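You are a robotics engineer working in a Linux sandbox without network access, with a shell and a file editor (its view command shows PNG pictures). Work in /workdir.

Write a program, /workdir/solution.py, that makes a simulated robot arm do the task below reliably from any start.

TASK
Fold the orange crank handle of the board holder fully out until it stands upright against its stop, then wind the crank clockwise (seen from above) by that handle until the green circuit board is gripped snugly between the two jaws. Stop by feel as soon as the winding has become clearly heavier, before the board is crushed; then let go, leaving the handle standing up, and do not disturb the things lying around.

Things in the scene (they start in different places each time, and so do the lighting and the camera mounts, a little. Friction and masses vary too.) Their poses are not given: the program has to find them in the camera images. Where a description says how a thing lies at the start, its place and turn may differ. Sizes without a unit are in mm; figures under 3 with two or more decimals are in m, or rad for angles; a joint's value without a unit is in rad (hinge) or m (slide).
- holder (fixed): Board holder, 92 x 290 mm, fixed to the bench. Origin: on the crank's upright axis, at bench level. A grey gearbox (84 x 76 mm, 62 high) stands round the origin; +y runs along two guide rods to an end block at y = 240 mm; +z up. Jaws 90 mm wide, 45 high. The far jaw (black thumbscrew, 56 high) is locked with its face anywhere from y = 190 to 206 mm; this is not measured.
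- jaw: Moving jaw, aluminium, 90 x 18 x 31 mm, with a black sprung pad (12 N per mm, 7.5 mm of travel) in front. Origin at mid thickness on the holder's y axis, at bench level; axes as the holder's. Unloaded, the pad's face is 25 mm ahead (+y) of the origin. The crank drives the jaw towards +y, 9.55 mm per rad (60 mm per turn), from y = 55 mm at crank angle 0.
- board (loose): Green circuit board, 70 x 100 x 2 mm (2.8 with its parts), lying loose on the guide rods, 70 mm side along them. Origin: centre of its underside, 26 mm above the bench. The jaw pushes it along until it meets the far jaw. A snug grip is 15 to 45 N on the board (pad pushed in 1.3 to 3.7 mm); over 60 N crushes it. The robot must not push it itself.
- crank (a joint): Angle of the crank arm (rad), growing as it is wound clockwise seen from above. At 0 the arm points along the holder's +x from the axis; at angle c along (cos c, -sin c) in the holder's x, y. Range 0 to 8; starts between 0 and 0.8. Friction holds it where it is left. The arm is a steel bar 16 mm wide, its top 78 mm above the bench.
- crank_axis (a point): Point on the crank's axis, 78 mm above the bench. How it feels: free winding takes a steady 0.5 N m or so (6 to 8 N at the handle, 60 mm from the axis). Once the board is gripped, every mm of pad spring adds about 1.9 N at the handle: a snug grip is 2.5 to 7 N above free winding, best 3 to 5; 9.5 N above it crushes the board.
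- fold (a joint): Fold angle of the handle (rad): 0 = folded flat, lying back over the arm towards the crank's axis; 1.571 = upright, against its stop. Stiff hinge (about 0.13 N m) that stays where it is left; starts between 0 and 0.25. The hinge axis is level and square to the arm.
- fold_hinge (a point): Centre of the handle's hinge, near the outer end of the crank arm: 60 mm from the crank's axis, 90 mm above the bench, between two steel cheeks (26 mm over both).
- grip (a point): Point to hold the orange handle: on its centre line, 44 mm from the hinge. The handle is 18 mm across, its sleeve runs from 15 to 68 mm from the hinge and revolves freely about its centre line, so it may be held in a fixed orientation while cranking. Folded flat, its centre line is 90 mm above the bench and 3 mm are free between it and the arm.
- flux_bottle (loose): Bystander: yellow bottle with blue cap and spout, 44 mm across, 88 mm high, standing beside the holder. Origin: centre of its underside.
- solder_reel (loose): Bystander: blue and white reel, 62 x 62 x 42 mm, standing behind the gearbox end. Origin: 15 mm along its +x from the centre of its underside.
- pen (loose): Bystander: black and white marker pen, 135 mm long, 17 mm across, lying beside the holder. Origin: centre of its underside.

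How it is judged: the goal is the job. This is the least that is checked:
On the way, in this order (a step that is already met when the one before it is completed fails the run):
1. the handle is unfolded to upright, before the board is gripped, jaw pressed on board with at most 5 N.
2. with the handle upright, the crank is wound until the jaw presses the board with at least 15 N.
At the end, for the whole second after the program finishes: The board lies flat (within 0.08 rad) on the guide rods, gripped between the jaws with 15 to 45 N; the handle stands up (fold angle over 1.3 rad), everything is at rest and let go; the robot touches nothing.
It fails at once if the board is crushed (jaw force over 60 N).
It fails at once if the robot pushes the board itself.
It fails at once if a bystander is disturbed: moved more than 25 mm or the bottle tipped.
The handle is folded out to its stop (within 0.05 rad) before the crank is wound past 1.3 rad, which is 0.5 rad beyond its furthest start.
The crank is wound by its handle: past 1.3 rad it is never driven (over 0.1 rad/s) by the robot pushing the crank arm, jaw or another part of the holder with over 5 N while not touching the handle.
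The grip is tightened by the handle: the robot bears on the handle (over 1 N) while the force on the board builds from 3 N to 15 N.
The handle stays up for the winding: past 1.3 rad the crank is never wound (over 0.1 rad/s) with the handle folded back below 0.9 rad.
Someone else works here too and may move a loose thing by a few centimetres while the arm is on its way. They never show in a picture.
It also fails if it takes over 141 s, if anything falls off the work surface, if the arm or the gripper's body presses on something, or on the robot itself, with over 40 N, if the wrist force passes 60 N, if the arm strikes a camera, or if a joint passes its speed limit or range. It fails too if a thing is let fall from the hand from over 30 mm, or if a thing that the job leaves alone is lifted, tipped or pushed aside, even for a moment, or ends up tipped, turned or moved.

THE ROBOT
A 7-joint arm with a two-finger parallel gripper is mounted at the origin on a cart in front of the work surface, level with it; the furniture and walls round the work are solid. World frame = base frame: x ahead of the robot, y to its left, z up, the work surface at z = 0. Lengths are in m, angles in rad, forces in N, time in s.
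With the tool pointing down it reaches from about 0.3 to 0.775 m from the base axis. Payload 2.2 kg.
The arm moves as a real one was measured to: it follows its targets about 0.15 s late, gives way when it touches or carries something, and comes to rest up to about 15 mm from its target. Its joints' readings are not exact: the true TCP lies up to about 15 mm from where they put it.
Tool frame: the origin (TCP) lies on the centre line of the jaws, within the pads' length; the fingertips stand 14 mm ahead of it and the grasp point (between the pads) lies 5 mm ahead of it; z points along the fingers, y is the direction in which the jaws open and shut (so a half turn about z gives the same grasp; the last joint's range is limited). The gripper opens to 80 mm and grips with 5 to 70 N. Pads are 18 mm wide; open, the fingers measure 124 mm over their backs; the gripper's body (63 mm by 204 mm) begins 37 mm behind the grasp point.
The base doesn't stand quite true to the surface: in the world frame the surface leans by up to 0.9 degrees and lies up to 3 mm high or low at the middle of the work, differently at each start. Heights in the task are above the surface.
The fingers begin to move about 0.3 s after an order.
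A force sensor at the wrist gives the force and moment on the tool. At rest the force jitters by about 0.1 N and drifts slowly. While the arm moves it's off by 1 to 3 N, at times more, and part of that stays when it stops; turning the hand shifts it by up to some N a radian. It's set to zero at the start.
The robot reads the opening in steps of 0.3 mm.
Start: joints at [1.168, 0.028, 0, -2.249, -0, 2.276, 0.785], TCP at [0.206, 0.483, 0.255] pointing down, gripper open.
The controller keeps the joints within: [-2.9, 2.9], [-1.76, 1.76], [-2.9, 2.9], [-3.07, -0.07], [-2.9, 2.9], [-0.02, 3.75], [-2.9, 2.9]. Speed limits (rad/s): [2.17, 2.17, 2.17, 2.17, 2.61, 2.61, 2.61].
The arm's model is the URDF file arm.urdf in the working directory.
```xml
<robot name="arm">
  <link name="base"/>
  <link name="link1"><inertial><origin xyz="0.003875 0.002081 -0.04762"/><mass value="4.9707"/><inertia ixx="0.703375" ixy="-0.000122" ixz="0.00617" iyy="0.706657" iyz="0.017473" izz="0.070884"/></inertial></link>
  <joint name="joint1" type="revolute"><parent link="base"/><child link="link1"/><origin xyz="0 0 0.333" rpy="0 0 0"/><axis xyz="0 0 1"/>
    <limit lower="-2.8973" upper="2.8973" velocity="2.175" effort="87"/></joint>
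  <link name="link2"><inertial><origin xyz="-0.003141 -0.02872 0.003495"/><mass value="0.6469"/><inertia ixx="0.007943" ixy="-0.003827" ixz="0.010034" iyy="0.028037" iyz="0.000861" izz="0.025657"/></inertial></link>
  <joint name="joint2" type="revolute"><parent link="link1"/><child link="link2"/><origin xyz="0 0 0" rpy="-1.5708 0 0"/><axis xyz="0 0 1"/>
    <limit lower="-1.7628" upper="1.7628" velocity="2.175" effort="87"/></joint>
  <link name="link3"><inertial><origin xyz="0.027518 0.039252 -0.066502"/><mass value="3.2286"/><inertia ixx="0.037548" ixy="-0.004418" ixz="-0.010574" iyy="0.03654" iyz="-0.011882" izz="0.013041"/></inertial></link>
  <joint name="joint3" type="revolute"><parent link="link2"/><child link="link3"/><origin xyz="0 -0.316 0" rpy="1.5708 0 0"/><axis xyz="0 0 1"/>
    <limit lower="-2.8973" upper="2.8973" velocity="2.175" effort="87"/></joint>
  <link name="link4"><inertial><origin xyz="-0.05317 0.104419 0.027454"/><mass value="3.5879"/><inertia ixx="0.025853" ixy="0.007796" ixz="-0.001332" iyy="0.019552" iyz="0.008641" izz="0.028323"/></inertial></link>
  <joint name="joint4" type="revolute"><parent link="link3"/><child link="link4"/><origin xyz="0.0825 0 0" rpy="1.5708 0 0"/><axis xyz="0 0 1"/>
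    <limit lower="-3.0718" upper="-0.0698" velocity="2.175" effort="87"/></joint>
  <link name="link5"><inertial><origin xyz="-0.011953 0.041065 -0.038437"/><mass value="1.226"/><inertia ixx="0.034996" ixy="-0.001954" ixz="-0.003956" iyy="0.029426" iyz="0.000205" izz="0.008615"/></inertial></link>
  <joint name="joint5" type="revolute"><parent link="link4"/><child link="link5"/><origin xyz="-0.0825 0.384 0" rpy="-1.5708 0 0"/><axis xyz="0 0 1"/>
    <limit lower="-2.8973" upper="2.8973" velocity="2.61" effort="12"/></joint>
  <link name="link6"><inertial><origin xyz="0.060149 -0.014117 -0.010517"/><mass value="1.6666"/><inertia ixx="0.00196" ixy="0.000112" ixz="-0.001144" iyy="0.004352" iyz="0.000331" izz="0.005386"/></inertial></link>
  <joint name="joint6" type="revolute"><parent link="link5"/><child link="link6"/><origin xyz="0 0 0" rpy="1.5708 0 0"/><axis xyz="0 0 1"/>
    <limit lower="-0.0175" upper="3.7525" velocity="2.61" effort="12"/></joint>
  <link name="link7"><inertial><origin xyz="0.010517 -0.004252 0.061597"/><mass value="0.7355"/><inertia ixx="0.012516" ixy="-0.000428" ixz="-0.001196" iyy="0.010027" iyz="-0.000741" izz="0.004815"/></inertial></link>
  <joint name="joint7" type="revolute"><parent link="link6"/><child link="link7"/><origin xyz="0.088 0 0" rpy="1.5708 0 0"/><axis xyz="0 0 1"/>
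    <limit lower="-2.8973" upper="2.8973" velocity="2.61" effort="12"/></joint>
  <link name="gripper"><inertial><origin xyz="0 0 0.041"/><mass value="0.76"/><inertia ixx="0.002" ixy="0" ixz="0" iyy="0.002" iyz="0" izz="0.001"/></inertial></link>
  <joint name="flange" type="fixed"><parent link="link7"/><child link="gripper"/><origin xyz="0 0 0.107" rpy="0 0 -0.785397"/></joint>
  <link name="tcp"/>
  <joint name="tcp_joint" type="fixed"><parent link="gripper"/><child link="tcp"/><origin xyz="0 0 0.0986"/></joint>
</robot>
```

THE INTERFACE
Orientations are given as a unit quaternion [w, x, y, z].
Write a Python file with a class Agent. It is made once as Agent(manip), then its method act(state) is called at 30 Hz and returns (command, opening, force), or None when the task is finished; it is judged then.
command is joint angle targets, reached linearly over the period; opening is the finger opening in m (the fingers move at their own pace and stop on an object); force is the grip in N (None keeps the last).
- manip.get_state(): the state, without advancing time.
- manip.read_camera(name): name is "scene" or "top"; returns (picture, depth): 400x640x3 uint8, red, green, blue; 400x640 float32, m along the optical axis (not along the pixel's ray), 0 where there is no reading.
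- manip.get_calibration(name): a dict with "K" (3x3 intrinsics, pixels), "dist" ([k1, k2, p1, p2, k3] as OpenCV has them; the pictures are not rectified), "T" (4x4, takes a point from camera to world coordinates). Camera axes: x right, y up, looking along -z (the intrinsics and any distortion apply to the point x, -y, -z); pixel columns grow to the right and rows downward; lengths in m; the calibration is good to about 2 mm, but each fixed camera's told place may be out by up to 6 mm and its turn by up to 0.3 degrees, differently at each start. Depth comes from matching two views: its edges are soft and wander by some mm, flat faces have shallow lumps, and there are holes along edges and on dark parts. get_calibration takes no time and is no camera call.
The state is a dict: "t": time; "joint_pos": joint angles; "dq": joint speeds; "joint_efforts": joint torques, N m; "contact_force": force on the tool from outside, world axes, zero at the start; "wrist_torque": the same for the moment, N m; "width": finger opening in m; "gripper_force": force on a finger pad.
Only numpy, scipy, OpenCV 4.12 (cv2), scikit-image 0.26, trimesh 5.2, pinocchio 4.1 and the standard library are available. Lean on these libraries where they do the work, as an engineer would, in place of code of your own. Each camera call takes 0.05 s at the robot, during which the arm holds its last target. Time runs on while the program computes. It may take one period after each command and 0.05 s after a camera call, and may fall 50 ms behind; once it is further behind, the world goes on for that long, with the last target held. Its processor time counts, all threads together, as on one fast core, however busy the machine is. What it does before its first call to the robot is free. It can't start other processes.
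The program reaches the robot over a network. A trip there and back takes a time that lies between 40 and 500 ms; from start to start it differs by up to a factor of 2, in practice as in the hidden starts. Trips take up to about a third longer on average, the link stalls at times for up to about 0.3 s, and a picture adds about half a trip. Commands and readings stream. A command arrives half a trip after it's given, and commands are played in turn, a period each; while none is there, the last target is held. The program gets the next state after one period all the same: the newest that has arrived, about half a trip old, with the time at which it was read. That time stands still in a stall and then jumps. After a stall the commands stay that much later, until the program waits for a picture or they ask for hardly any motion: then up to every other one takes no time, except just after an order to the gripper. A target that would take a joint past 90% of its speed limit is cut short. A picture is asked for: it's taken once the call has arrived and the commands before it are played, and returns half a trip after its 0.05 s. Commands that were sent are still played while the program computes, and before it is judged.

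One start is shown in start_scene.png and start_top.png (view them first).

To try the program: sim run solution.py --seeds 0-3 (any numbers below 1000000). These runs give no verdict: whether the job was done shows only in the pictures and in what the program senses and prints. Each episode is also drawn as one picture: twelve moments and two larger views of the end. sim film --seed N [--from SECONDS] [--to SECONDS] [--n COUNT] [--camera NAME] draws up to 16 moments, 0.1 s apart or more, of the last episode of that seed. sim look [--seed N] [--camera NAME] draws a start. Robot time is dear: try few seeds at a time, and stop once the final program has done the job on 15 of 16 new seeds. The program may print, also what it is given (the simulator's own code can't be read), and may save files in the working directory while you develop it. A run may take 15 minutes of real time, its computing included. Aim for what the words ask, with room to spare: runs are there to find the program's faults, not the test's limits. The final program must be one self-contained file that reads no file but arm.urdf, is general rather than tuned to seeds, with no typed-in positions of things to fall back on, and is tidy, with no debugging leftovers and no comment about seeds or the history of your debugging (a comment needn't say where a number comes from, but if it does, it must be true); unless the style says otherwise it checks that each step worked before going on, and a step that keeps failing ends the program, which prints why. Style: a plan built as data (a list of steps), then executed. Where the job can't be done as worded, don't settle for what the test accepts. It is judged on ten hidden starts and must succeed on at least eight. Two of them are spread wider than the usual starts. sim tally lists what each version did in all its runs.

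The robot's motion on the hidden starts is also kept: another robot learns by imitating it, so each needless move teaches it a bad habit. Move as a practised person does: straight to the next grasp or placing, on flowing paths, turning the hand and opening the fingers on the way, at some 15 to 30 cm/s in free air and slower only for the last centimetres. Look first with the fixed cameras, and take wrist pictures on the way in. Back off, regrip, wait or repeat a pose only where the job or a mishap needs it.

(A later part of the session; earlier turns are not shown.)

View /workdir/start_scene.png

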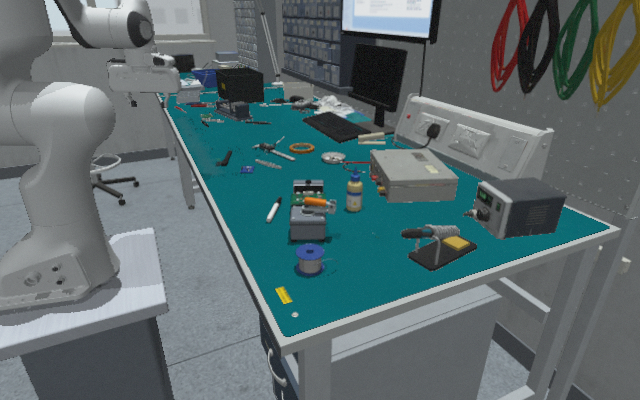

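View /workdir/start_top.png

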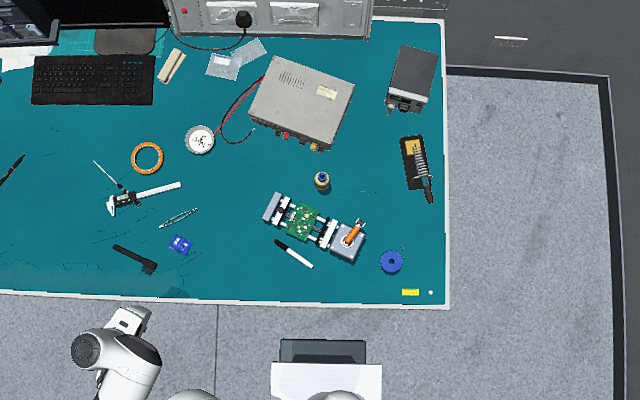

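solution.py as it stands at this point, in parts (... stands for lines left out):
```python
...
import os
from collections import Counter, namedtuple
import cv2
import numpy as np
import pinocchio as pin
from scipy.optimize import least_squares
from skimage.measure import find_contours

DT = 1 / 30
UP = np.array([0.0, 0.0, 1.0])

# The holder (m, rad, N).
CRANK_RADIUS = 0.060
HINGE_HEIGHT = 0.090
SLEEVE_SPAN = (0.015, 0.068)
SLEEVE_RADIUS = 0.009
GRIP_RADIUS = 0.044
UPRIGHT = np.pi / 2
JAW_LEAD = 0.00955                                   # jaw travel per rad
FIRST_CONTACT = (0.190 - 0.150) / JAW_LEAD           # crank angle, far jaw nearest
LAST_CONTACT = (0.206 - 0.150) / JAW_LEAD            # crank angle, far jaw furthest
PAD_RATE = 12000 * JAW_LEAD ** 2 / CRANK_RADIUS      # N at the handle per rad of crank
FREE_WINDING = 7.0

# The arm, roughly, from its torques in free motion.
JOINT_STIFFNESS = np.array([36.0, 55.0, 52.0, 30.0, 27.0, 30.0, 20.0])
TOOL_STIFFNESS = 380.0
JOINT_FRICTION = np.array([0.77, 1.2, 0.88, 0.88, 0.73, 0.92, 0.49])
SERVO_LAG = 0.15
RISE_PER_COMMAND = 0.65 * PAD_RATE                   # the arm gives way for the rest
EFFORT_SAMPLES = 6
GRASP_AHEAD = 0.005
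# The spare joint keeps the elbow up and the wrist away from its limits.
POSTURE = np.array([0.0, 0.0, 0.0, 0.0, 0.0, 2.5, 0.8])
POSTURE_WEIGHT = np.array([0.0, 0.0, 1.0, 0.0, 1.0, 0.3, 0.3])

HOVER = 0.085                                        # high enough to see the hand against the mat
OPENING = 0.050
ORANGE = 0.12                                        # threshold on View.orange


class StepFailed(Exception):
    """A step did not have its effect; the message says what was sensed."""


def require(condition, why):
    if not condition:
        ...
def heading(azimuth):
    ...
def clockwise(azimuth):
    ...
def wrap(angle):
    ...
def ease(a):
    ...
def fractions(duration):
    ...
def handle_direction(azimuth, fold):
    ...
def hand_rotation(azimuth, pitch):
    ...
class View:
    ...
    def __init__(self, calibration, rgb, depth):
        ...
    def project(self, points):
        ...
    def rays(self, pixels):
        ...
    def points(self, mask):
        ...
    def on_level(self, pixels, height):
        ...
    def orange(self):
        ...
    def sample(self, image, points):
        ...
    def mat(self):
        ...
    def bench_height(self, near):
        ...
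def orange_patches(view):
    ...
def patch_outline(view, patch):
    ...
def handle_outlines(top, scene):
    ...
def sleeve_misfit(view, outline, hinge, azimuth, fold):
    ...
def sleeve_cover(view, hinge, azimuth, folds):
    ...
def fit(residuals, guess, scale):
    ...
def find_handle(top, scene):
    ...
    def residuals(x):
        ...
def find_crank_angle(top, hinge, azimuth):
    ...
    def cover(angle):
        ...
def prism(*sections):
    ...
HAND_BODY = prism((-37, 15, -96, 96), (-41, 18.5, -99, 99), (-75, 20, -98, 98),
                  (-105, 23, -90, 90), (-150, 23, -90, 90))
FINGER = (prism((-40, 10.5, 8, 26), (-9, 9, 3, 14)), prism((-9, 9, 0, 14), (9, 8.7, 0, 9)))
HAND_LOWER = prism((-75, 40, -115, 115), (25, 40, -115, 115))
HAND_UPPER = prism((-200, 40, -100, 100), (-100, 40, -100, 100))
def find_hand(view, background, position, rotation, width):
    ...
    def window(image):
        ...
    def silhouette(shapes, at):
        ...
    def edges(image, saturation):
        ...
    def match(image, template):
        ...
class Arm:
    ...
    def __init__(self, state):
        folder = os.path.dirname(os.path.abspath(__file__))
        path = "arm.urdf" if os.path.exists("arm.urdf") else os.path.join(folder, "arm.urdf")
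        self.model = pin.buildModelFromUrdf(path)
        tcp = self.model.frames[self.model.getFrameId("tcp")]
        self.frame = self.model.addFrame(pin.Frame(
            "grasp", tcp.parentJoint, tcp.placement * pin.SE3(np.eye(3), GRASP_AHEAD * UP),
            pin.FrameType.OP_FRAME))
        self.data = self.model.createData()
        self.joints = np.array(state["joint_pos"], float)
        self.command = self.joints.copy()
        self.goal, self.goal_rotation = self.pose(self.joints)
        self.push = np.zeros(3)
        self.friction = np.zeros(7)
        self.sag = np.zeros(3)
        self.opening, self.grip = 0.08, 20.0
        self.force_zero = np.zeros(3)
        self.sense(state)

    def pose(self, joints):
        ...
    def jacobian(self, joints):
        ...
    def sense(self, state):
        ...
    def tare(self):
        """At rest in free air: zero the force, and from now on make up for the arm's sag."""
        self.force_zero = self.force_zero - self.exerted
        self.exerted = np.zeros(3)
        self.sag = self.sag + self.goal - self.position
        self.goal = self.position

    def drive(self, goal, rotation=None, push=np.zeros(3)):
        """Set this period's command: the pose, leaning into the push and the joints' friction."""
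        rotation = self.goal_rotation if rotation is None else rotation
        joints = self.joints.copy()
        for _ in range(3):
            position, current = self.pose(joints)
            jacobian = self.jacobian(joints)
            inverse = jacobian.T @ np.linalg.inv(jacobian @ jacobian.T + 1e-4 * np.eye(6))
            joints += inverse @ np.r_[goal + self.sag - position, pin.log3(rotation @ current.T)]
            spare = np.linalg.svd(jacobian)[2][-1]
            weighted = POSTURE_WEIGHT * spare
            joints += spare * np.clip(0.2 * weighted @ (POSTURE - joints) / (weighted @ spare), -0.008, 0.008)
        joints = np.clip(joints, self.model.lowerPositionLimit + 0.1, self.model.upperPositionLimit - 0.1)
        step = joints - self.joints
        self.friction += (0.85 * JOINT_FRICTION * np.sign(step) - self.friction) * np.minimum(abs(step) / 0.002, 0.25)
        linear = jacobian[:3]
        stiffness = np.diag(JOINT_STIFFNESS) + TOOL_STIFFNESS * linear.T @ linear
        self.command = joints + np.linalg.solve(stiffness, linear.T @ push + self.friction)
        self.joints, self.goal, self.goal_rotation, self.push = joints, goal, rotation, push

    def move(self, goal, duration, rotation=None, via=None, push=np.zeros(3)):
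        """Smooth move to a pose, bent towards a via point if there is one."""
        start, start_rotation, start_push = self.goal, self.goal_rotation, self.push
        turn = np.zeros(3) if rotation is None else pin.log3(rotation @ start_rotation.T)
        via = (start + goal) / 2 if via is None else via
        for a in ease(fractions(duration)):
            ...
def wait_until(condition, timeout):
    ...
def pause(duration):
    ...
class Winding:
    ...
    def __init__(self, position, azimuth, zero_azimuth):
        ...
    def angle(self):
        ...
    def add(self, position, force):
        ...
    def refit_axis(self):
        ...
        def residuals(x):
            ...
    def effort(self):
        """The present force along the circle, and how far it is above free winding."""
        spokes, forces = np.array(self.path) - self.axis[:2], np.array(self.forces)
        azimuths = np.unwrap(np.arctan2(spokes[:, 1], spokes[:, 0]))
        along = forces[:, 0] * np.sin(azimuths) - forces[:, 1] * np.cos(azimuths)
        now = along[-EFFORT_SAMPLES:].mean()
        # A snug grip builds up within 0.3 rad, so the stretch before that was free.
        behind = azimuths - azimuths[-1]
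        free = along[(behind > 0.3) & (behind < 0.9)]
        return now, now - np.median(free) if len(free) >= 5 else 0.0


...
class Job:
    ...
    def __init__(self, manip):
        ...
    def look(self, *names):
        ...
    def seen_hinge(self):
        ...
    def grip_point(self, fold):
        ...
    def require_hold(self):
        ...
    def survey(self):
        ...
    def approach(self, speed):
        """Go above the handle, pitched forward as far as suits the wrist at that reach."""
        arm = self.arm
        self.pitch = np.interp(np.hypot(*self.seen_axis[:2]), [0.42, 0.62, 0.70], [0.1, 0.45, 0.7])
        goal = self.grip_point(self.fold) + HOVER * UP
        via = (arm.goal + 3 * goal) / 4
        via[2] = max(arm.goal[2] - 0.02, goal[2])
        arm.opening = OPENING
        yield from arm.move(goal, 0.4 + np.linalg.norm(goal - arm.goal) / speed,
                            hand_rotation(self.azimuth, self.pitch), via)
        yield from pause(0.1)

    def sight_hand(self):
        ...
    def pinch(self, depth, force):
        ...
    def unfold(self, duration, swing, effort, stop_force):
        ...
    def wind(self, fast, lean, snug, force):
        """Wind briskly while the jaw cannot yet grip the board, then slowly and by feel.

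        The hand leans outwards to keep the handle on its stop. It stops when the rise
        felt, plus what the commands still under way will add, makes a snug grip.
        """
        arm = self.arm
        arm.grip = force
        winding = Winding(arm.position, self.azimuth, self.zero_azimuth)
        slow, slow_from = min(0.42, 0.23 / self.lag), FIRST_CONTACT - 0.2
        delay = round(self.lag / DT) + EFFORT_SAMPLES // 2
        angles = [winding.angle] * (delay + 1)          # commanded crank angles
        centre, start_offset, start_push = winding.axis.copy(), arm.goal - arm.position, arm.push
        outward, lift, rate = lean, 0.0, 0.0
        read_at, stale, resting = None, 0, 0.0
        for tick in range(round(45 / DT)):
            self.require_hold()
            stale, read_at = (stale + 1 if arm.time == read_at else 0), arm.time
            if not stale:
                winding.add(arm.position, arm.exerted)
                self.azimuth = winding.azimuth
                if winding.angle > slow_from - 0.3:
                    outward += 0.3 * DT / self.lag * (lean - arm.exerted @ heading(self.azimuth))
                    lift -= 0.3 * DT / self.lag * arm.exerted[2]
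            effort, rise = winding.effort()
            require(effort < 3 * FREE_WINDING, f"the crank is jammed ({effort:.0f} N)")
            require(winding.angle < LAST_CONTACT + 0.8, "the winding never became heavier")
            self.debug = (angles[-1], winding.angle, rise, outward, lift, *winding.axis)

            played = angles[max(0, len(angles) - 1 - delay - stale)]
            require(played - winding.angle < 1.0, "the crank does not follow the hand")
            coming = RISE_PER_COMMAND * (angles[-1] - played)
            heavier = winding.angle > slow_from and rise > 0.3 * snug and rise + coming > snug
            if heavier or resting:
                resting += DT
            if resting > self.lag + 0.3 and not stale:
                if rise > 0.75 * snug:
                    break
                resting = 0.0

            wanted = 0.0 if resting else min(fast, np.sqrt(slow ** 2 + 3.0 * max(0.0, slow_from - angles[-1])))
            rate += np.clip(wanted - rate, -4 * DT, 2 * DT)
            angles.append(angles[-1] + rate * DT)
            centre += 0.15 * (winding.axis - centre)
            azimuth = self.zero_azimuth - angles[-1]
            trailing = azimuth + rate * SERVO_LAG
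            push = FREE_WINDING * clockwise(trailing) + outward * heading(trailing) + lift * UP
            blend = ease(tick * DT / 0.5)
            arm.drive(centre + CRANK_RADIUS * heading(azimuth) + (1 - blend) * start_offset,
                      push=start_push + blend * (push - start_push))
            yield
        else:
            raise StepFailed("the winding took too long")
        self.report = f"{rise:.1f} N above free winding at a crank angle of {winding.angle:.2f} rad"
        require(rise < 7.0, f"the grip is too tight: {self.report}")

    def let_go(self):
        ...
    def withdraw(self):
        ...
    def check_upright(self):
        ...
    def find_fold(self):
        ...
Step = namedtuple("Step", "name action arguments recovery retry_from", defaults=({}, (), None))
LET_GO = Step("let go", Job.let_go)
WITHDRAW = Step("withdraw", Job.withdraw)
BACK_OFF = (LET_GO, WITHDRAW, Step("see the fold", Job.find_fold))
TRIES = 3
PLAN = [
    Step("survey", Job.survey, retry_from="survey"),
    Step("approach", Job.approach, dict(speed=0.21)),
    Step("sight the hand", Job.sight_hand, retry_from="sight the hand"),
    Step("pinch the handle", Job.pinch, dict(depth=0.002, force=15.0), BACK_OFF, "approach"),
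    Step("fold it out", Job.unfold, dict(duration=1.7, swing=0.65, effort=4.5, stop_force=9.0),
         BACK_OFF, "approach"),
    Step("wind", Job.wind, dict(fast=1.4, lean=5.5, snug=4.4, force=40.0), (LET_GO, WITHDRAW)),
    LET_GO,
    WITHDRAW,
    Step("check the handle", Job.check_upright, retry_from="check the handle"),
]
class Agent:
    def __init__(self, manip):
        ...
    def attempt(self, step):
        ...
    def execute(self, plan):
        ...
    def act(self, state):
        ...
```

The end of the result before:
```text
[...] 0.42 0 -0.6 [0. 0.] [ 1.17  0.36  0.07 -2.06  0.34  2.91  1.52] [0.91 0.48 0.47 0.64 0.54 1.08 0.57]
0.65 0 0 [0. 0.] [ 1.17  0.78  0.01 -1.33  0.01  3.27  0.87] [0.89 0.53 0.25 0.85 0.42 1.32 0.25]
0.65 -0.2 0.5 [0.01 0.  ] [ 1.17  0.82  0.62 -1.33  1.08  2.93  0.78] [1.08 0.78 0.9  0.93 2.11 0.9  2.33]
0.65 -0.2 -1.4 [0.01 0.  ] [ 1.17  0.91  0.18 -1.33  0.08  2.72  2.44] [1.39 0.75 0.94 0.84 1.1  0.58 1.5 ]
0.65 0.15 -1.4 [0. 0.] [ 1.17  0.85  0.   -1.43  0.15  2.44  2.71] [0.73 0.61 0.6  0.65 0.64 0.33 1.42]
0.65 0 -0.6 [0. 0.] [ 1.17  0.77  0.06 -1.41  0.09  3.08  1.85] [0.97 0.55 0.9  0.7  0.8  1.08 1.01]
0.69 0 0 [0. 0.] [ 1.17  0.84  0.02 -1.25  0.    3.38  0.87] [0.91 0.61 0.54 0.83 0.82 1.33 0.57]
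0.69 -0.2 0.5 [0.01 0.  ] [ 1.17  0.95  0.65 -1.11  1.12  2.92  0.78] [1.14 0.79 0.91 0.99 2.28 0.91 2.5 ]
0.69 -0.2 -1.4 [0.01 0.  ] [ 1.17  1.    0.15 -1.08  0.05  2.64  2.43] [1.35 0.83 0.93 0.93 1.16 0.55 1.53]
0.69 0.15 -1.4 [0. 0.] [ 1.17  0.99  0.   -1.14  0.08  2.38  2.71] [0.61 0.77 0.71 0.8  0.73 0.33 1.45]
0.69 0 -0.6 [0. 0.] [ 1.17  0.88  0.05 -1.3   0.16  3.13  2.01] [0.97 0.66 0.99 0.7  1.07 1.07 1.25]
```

```bash
cd /workdir; python - <<'E'
s=open('solution.py').read()
s=s.replace("[0.1, 0.45, 0.7])","[0.1, 0.45, 0.6])")
s=s.replace("            self.debug = (angles[-1], winding.angle, rise, outward, lift, *winding.axis)\n","")
s=s.replace('''        folder = os.path.dirname(os.path.abspath(__file__))
        path = "arm.urdf" if os.path.exists("arm.urdf") else os.path.join(folder, "arm.urdf")
''','''        path = "arm.urdf" if os.path.exists("arm.urdf") else os.path.join(os.path.dirname(__file__), "arm.urdf")
''')
s=s.replace("push=np.zeros(3))","push=NO_PUSH)").replace("self.push = np.zeros(3)","self.push = NO_PUSH").replace("UP = np.array([0.0, 0.0, 1.0])\n","UP = np.array([0.0, 0.0, 1.0])\nNO_PUSH = np.zeros(3)\n")
s=s.replace("FREE_WINDING = 7.0\n","FREE_WINDING = 7.0                                   # N at the handle, nominal\n")
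s=s.replace('''RISE_PER_COMMAND = 0.65 * PAD_RATE                   # the arm gives way for the rest
EFFORT_SAMPLES = 6
''','').replace('''OPENING = 0.050
''','''OPENING = 0.050
RISE_PER_COMMAND = 0.65 * PAD_RATE                   # per commanded rad, as the arm gives way too
EFFORT_SAMPLES = 6                                   # readings averaged for the winding force
''').replace("HOVER = 0.085 ","# The method.\nHOVER = 0.085 ")
s=s.replace("return now, now - np.median(free) if len(free) >= 5 else 0.0","return now, (now - np.median(free) if len(free) >= 5 else 0.0)")
open('solution.py','w').write(s)
E
sed -n 1,60p solution.py; sed -n '/^class Job/,/^# ----.*the plan/p' solution.py; sim run solution.py --seeds 100-103
```

```text
"""Fold out the board holder's crank handle and wind until the board is snug.

The fixed cameras find the handle. The scene camera then sees hand and handle in
one picture, which cancels the errors of its mount and of the joint readings.
The handle is pinched once, swung up to its stop and wound in the same grasp; the
wrist force tells both the stop and the grip on the board.

The job is the list PLAN at the end of the file, which Agent executes.
"""
import os
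from collections import Counter, namedtuple

import cv2
import numpy as np
import pinocchio as pin
from scipy.optimize import least_squares
from skimage.measure import find_contours

DT = 1 / 30
UP = np.array([0.0, 0.0, 1.0])
NO_PUSH = np.zeros(3)

# The holder (m, rad, N).
CRANK_RADIUS = 0.060
HINGE_HEIGHT = 0.090
SLEEVE_SPAN = (0.015, 0.068)
SLEEVE_RADIUS = 0.009
GRIP_RADIUS = 0.044
UPRIGHT = np.pi / 2
JAW_LEAD = 0.00955                                   # jaw travel per rad
FIRST_CONTACT = (0.190 - 0.150) / JAW_LEAD           # crank angle, far jaw nearest
LAST_CONTACT = (0.206 - 0.150) / JAW_LEAD            # crank angle, far jaw furthest
PAD_RATE = 12000 * JAW_LEAD ** 2 / CRANK_RADIUS      # N at the handle per rad of crank
FREE_WINDING = 7.0                                   # N at the handle, nominal

# The arm, roughly, from its torques in free motion.
JOINT_STIFFNESS = np.array([36.0, 55.0, 52.0, 30.0, 27.0, 30.0, 20.0])
TOOL_STIFFNESS = 380.0
JOINT_FRICTION = np.array([0.77, 1.2, 0.88, 0.88, 0.73, 0.92, 0.49])
SERVO_LAG = 0.15
GRASP_AHEAD = 0.005
# The spare joint keeps the elbow up and the wrist away from its limits.
POSTURE = np.array([0.0, 0.0, 0.0, 0.0, 0.0, 2.5, 0.8])
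POSTURE_WEIGHT = np.array([0.0, 0.0, 1.0, 0.0, 1.0, 0.3, 0.3])

# The method.
HOVER = 0.085                                        # high enough to see the hand against the mat
OPENING = 0.050
RISE_PER_COMMAND = 0.65 * PAD_RATE                   # per commanded rad, as the arm gives way too
EFFORT_SAMPLES = 6                                   # readings averaged for the winding force
ORANGE = 0.12                                        # threshold on View.orange


class StepFailed(Exception):
    """A step did not have its effect; the message says what was sensed."""


def require(condition, why):
    if not condition:
        raise StepFailed(why)
class Job:
    """What is known about the holder, and the steps that work on it.

    The steps are generators that yield once per control period. `hinge` is where the
    joint readings would put the hinge, `seen_axis` where the scene camera puts the
    crank's axis, at the hinge's height.
    """

    def __init__(self, manip):
        self.manip = manip
        self.arm = Arm(manip.get_state())
        self.lag = 0.5                      # from giving a command to sensing its effect
        self.background = None              # scene picture without the hand at the holder
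        self.hinge = self.seen_axis = None
        self.azimuth = self.zero_azimuth = self.fold = None
        self.pitch = 0.0
        self.report = ""

    def look(self, *names):
        views = [View(self.manip.get_calibration(name), *self.manip.read_camera(name)) for name in names]
        self.arm.sense(self.manip.get_state())
        return views

    def seen_hinge(self):
        return self.seen_axis + CRANK_RADIUS * heading(self.azimuth)

    def grip_point(self, fold):
        return self.hinge + GRIP_RADIUS * handle_direction(self.azimuth, fold)

    def require_hold(self):
        require(abs(self.arm.width - 2 * SLEEVE_RADIUS) < 0.004,
                f"the handle is not between the fingers (opening {1e3 * self.arm.width:.0f} mm)")

    def survey(self):
        """Find hinge, crank angle and fold; the time that the pictures take gives the lag."""
        start = self.arm.time
        top, self.background = self.look("top", "scene")
        self.lag = np.clip((self.arm.time - start) / 2 + 0.08, 0.25, 0.95)
        self.hinge, hinge_from_top, self.azimuth, self.fold = find_handle(top, self.background)
        self.seen_axis = self.hinge - CRANK_RADIUS * heading(self.azimuth)
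        self.zero_azimuth = self.azimuth + find_crank_angle(top, hinge_from_top, self.azimuth)
        yield

    def approach(self, speed):
        """Go above the handle, pitched forward as far as suits the wrist at that reach."""
        arm = self.arm
        self.pitch = np.interp(np.hypot(*self.seen_axis[:2]), [0.42, 0.62, 0.70], [0.1, 0.45, 0.6])
        goal = self.grip_point(self.fold) + HOVER * UP
        via = (arm.goal + 3 * goal) / 4
        via[2] = max(arm.goal[2] - 0.02, goal[2])
        arm.opening = OPENING
        yield from arm.move(goal, 0.4 + np.linalg.norm(goal - arm.goal) / speed,
                            hand_rotation(self.azimuth, self.pitch), via)
        yield from pause(0.1)

    def sight_hand(self):
        arm = self.arm
        scene, = self.look("scene")
        self.hinge = self.seen_hinge() - find_hand(scene, self.background, arm.position, arm.rotation, arm.width)
        arm.sense(self.manip.get_state())
        arm.tare()
        yield

    def pinch(self, depth, force):
        """Lower the fingers round the handle; they shut as the hand arrives."""
        arm = self.arm
        goal = self.grip_point(self.fold) - depth * UP
        for _ in arm.move(goal, 1.1, via=goal + 0.45 * HOVER * UP):
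            require(np.linalg.norm(arm.exerted) < 12, "the fingers met something on the way down")
            yield
        arm.opening, arm.grip = 0.0, force
        yield from wait_until(lambda: arm.width < 2 * SLEEVE_RADIUS + 0.002, 3.0)
        yield from pause(0.1)
        self.require_hold()
        miss = arm.position - goal
        require(abs(miss[2]) < 0.007, f"the hand is {1e3 * miss[2]:.0f} mm off the handle's height")
        self.hinge = self.hinge + arm.position - self.grip_point(self.fold)

    def unfold(self, duration, swing, effort, stop_force):
        """Swing the handle up and press it on its stop.

        The hand turns part of the way with it; the rest is a pivot between the pads.
        """
        arm = self.arm
        out = heading(self.azimuth)
        slack = arm.goal - self.grip_point(self.fold)
        swing = min(swing, UPRIGHT - self.fold)
        for a in fractions(duration):
            fold = self.fold + ease(a) * (UPRIGHT + 0.1 - self.fold)
            force = effort * ease(4 * a) + 0.6 * (stop_force - effort) * ease(4 * a - 3)
            arm.drive(self.grip_point(fold) + (1 - ease(a)) * slack + ease(a) * 0.002 * UP,
                      hand_rotation(self.azimuth, self.pitch - swing * ease(a)),
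                      force * handle_direction(self.azimuth, min(fold, UPRIGHT) + np.pi / 2))
            self.require_hold()
            yield
        felt = 0
        for a in fractions(4.0):
            self.require_hold()
            felt = felt + 1 if arm.exerted @ out > stop_force and abs(arm.velocity @ out) < 0.008 else 0
            if felt >= 3:
                break
            if 4.0 * a > self.lag and arm.push @ out < stop_force + 8:
                arm.drive(arm.goal, push=arm.push + 6 * DT * out)
            yield
        require(felt >= 3, "the handle's stop was not felt")
        beyond = (arm.position - self.hinge) @ out
        require(-0.010 < beyond < 0.014, f"the hand stopped {1e3 * beyond:.0f} mm from over the hinge")
        self.fold = UPRIGHT

    def wind(self, fast, lean, snug, force):
        """Wind briskly while the jaw cannot yet grip the board, then slowly and by feel.

        The hand leans outwards to keep the handle on its stop. It stops when the rise
        felt, plus what the commands still under way will add, makes a snug grip.
        """
        arm = self.arm
        arm.grip = force
        winding = Winding(arm.position, self.azimuth, self.zero_azimuth)
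        slow, slow_from = min(0.42, 0.23 / self.lag), FIRST_CONTACT - 0.2
        delay = round(self.lag / DT) + EFFORT_SAMPLES // 2
        angles = [winding.angle] * (delay + 1)          # commanded crank angles
        centre, start_offset, start_push = winding.axis.copy(), arm.goal - arm.position, arm.push
        outward, lift, rate = lean, 0.0, 0.0
        read_at, stale, resting = None, 0, 0.0
        for tick in range(round(45 / DT)):
            self.require_hold()
            stale, read_at = (stale + 1 if arm.time == read_at else 0), arm.time
            if not stale:
                winding.add(arm.position, arm.exerted)
                self.azimuth = winding.azimuth
                if winding.angle > slow_from - 0.3:
                    outward += 0.3 * DT / self.lag * (lean - arm.exerted @ heading(self.azimuth))
                    lift -= 0.3 * DT / self.lag * arm.exerted[2]
            effort, rise = winding.effort()
            require(effort < 3 * FREE_WINDING, f"the crank is jammed ({effort:.0f} N)")
            require(winding.angle < LAST_CONTACT + 0.8, "the winding never became heavier")

            played = angles[max(0, len(angles) - 1 - delay - stale)]
            require(played - winding.angle < 1.0, "the crank does not follow the hand")
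            coming = RISE_PER_COMMAND * (angles[-1] - played)
            heavier = winding.angle > slow_from and rise > 0.3 * snug and rise + coming > snug
            if heavier or resting:
                resting += DT
            if resting > self.lag + 0.3 and not stale:
                if rise > 0.75 * snug:
                    break
                resting = 0.0

            wanted = 0.0 if resting else min(fast, np.sqrt(slow ** 2 + 3.0 * max(0.0, slow_from - angles[-1])))
            rate += np.clip(wanted - rate, -4 * DT, 2 * DT)
            angles.append(angles[-1] + rate * DT)
            centre += 0.15 * (winding.axis - centre)
            azimuth = self.zero_azimuth - angles[-1]
            trailing = azimuth + rate * SERVO_LAG
            push = FREE_WINDING * clockwise(trailing) + outward * heading(trailing) + lift * UP
            blend = ease(tick * DT / 0.5)
            arm.drive(centre + CRANK_RADIUS * heading(azimuth) + (1 - blend) * start_offset,
                      push=start_push + blend * (push - start_push))
            yield
        else:
            raise StepFailed("the winding took too long")
        self.report = f"{rise:.1f} N above free winding at a crank angle of {winding.angle:.2f} rad"
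        require(rise < 7.0, f"the grip is too tight: {self.report}")

    def let_go(self):
        """Take the load off the handle before opening, so that the hand does not spring."""
        arm = self.arm
        yield from arm.move(arm.position, 0.4)
        arm.opening = OPENING
        yield from wait_until(lambda: arm.width > 0.025, 3.0)
        require(arm.width > 0.025, "the fingers did not open")

    def withdraw(self):
        yield from self.arm.move(self.arm.goal + HOVER * UP, 0.9)

    def check_upright(self):
        scene, = self.look("scene")
        cover, = sleeve_cover(scene, self.seen_hinge(), self.azimuth, [UPRIGHT])
        require(cover > 0.5, "the handle is not seen standing upright")
        print(f"Done: {self.report}; the handle stands upright.")
        yield

    def find_fold(self):
        """After a lost grasp: see how far the handle is folded out now."""
        scene, = self.look("scene")
        folds = np.linspace(0, UPRIGHT, 40)
        cover = sleeve_cover(scene, self.seen_hinge(), self.azimuth, folds)
        require(cover.max() > 0.5, "the handle is no longer seen on its hinge")
        self.fold = folds[cover.argmax()]
        yield


# -------------------------------------------------------------------- the plan
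seed 100: ran (22.69 s, 0.32 s of it while the program computed)
  peaks (forces smoothed over 0.04 s; joint_speed as a share of its limit): {'wrist_N': 15.55, 'joint_speed': 0.48}
  printed:
    Done: 3.7 N above free winding at a crank angle of 5.18 rad; the handle stands upright.
seed 101: ran (19.93 s, 0.23 s of it while the program computed)
  peaks (forces smoothed over 0.04 s; joint_speed as a share of its limit): {'wrist_N': 17.32, 'joint_speed': 0.42}
  printed:
    Done: 4.0 N above free winding at a crank angle of 4.59 rad; the handle stands upright.
seed 102: ran (21.39 s, 0.32 s of it while the program computed)
  peaks (forces smoothed over 0.04 s; joint_speed as a share of its limit): {'wrist_N': 16.15, 'joint_speed': 0.47}
  printed:
    Done: 3.6 N above free winding at a crank angle of 5.55 rad; the handle stands upright.
seed 103: ran (22.15 s, 0.23 s of it while the program computed)
  peaks (forces smoothed over 0.04 s; joint_speed as a share of its limit): {'wrist_N': 20.74, 'joint_speed': 0.45}
  printed:
    Done: 4.2 N above free winding at a crank angle of 5.94 rad; the handle stands upright.
seed 100 drawn, picture: /workdir/pics/film_27_100.png
seed 101 drawn, picture: /workdir/pics/film_27_101.png
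seed 102 drawn, picture: /workdir/pics/film_27_102.png
seed 103 drawn, picture: /workdir/pics/film_27_103.png
4 run
```

View /workdir/pics/film_27_101.png

```bash
cd /workdir; sim run solution.py --seeds 104-109 | grep -v "drawn\|printed:"
```

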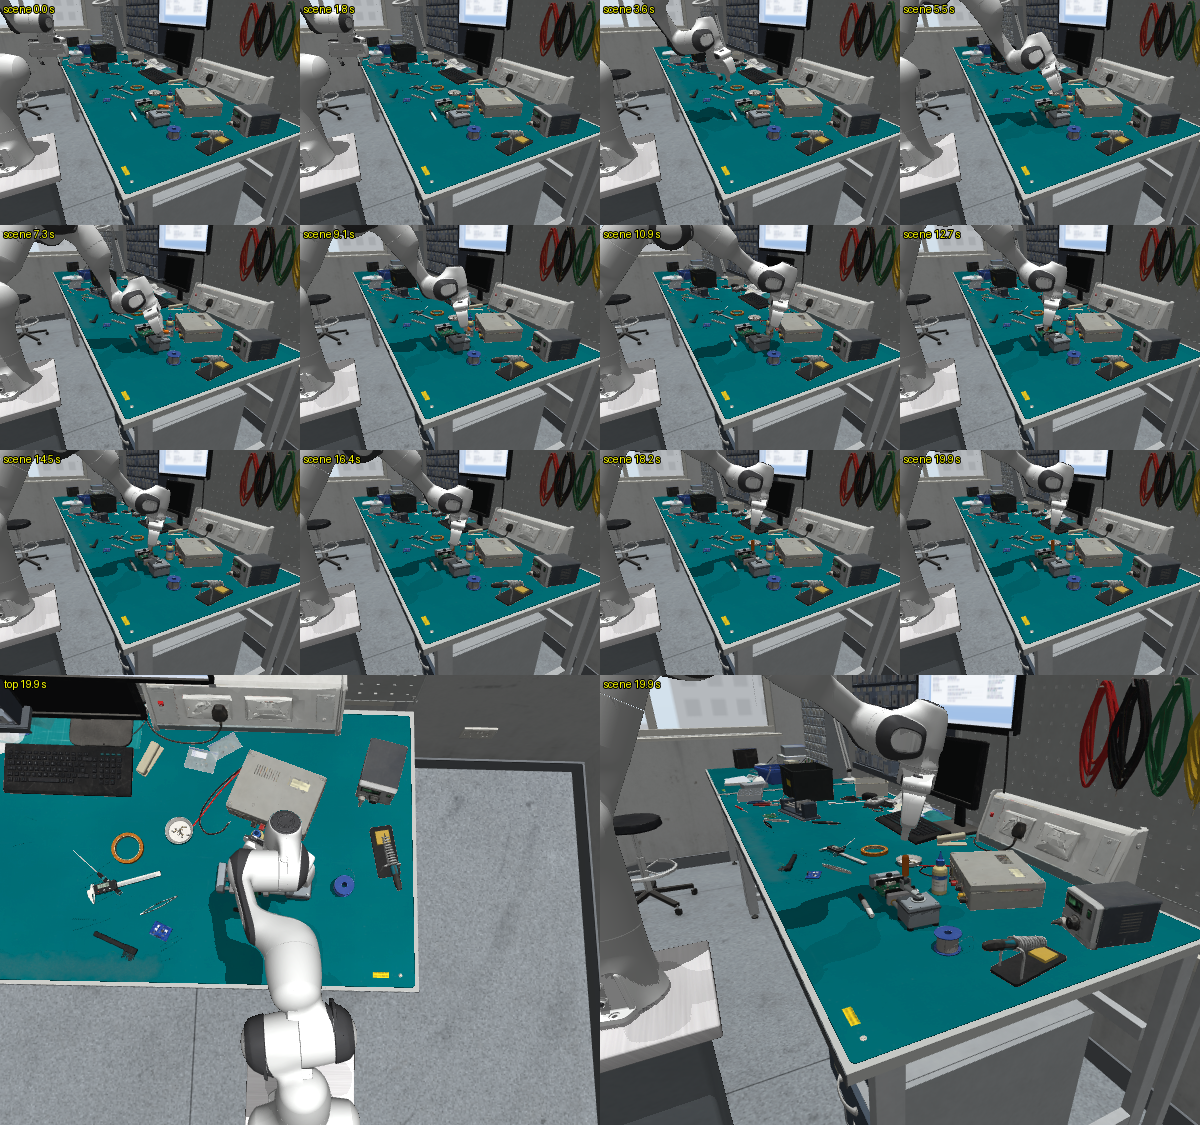

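```text
seed 104: ran (21.82 s, 0.28 s of it while the program computed)
  peaks (forces smoothed over 0.04 s; joint_speed as a share of its limit): {'wrist_N': 16.19, 'joint_speed': 0.46}
    Done: 4.3 N above free winding at a crank angle of 5.74 rad; the handle stands upright.
seed 105: ran (21.37 s, 0.26 s of it while the program computed)
  peaks (forces smoothed over 0.04 s; joint_speed as a share of its limit): {'wrist_N': 15.59, 'joint_speed': 0.4}
    Done: 5.2 N above free winding at a crank angle of 5.98 rad; the handle stands upright.
seed 106: ran (20.44 s, 0.25 s of it while the program computed)
  peaks (forces smoothed over 0.04 s; joint_speed as a share of its limit): {'wrist_N': 16.7, 'joint_speed': 0.43}
    Done: 4.2 N above free winding at a crank angle of 5.24 rad; the handle stands upright.
seed 107: ran (22.0 s, 0.28 s of it while the program computed)
  peaks (forces smoothed over 0.04 s; joint_speed as a share of its limit): {'wrist_N': 16.82, 'joint_speed': 0.45}
    Done: 4.3 N above free winding at a crank angle of 5.44 rad; the handle stands upright.
seed 108: ran (18.92 s, 0.3 s of it while the program computed)
  peaks (forces smoothed over 0.04 s; joint_speed as a share of its limit): {'wrist_N': 16.5, 'joint_speed': 0.45}
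    Done: 4.1 N above free winding at a crank angle of 4.68 rad; the handle stands upright.
seed 109: ran (20.67 s, 0.29 s of it while the program computed)
  peaks (forces smoothed over 0.04 s; joint_speed as a share of its limit): {'wrist_N': 15.71, 'joint_speed': 0.42}
    Done: 4.2 N above free winding at a crank angle of 5.64 rad; the handle stands upright.
6 run
```

```bash
cd /workdir; sim run solution.py --seeds 110-115 | grep -v "drawn\|printed:"; sim tally | tail -4; python - <<'E'
import cv2,glob,numpy as np
ims=[]
for s in range(100,116):
    a=cv2.imread(sorted(glob.glob(f'pics/film_*_{s}.png'))[-1]); c=cv2.resize(a[820:1000,790:990],None,fx=2.4,fy=2.4,interpolation=cv2.INTER_CUBIC); cv2.putText(c,str(s),(5,20),0,.7,(0,255,255),2); ims.append(c)
cv2.imwrite('dev/o.png',np.vstack([np.hstack(ims[i:i+4]) for i in range(0,16,4)]))
E
```

View /workdir/dev/o.png

```text
seed 110: ran (19.87 s, 0.31 s of it while the program computed)
  peaks (forces smoothed over 0.04 s; joint_speed as a share of its limit): {'wrist_N': 15.9, 'joint_speed': 0.49}
    Done: 3.8 N above free winding at a crank angle of 5.32 rad; the handle stands upright.
seed 111: ran (22.17 s, 0.29 s of it while the program computed)
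  peaks (forces smoothed over 0.04 s; joint_speed as a share of its limit): {'wrist_N': 16.19, 'joint_speed': 0.45}
    Done: 3.9 N above free winding at a crank angle of 6.00 rad; the handle stands upright.
seed 112: ran (18.93 s, 0.31 s of it while the program computed)
  peaks (forces smoothed over 0.04 s; joint_speed as a share of its limit): {'wrist_N': 16.27, 'joint_speed': 0.41}
    Done: 4.0 N above free winding at a crank angle of 4.92 rad; the handle stands upright.
seed 113: ran (23.57 s, 0.37 s of it while the program computed)
  peaks (forces smoothed over 0.04 s; joint_speed as a share of its limit): {'wrist_N': 16.84, 'joint_speed': 0.42}
    Done: 4.3 N above free winding at a crank angle of 6.20 rad; the handle stands upright.
seed 114: ran (19.82 s, 0.25 s of it while the program computed)
  peaks (forces smoothed over 0.04 s; joint_speed as a share of its limit): {'wrist_N': 15.66, 'joint_speed': 0.43}
    Done: 3.9 N above free winding at a crank angle of 5.25 rad; the handle stands upright.
seed 115: ran (23.72 s, 0.24 s of it while the program computed)
  peaks (forces smoothed over 0.04 s; joint_speed as a share of its limit): {'wrist_N': 18.31, 'joint_speed': 0.46}
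    Done: 3.7 N above free winding at a crank angle of 6.03 rad; the handle stands upright.
6 run
version 8, dev/run.py: 3 runs, on seeds 2-4; peak wrist force 19 N, highest fall 0 mm, largest shift of a thing to be left alone 0 mm
version 9, dev/run.py: 4 runs, on seeds 8-11; peak wrist force 17 N, highest fall 0 mm, largest shift of a thing to be left alone 0 mm
version 10, dev/run.py: 1 runs, on seeds 5; peak wrist force 17 N, highest fall 0 mm, largest shift of a thing to be left alone 0 mm
version 11, solution.py as it stands: 16 runs, on seeds 100-115; peak wrist force 21 N, highest fall 0 mm, largest shift of a thing to be left alone 0 mm
```

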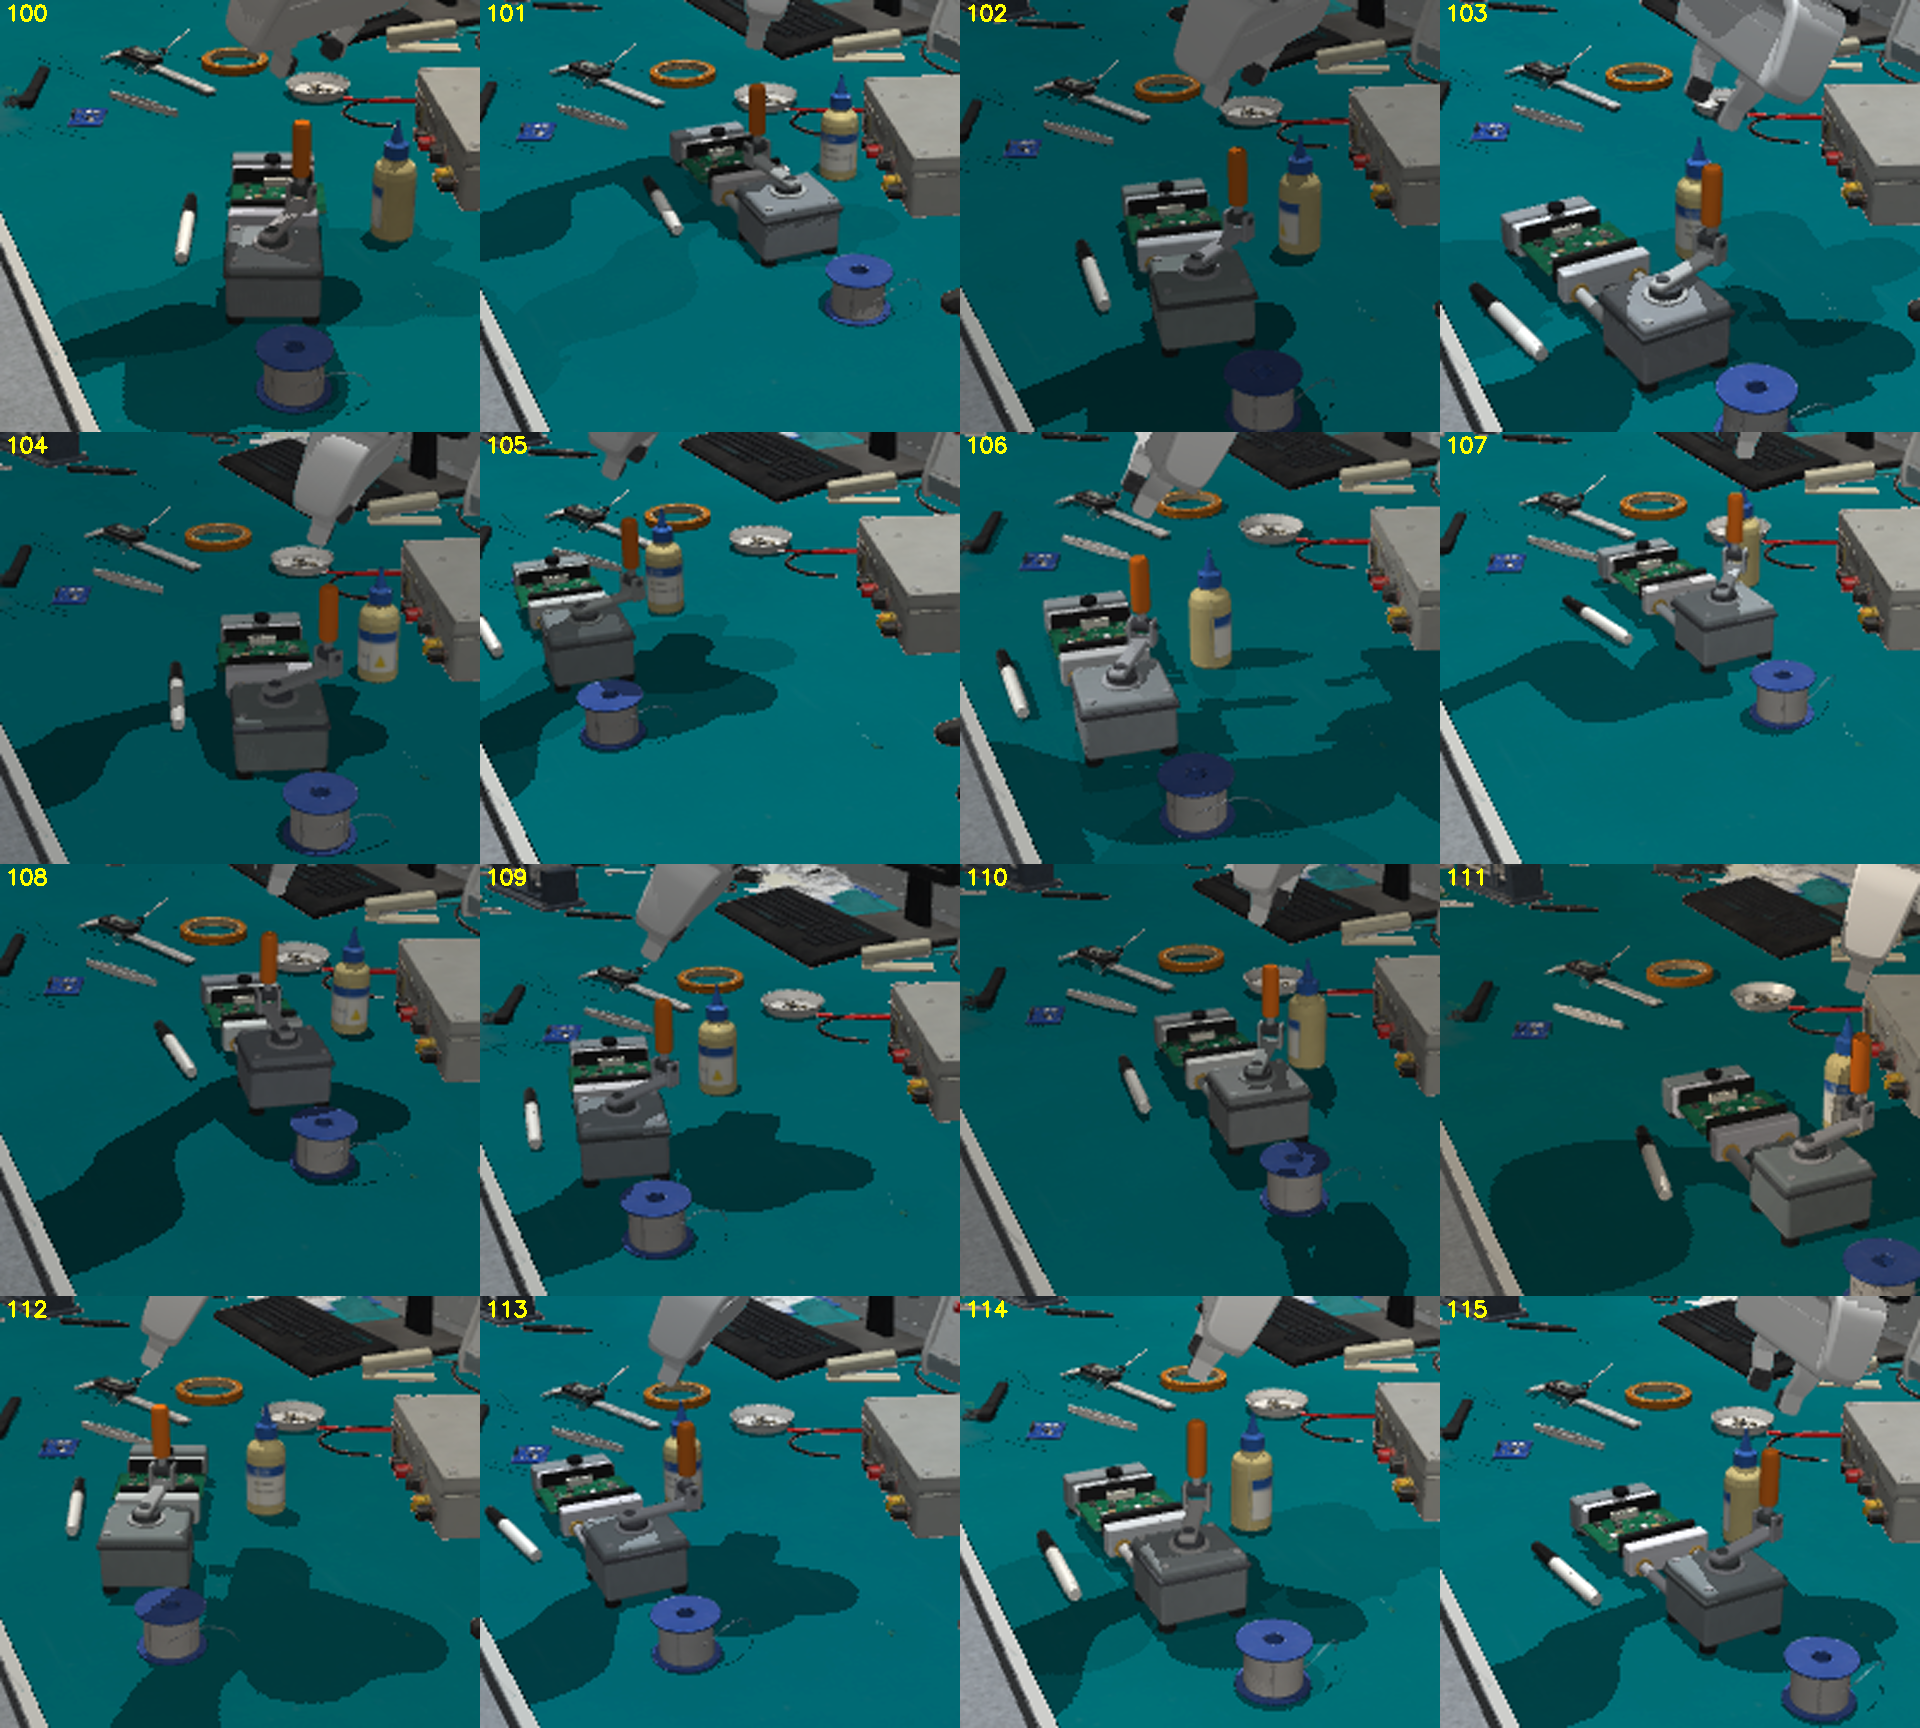

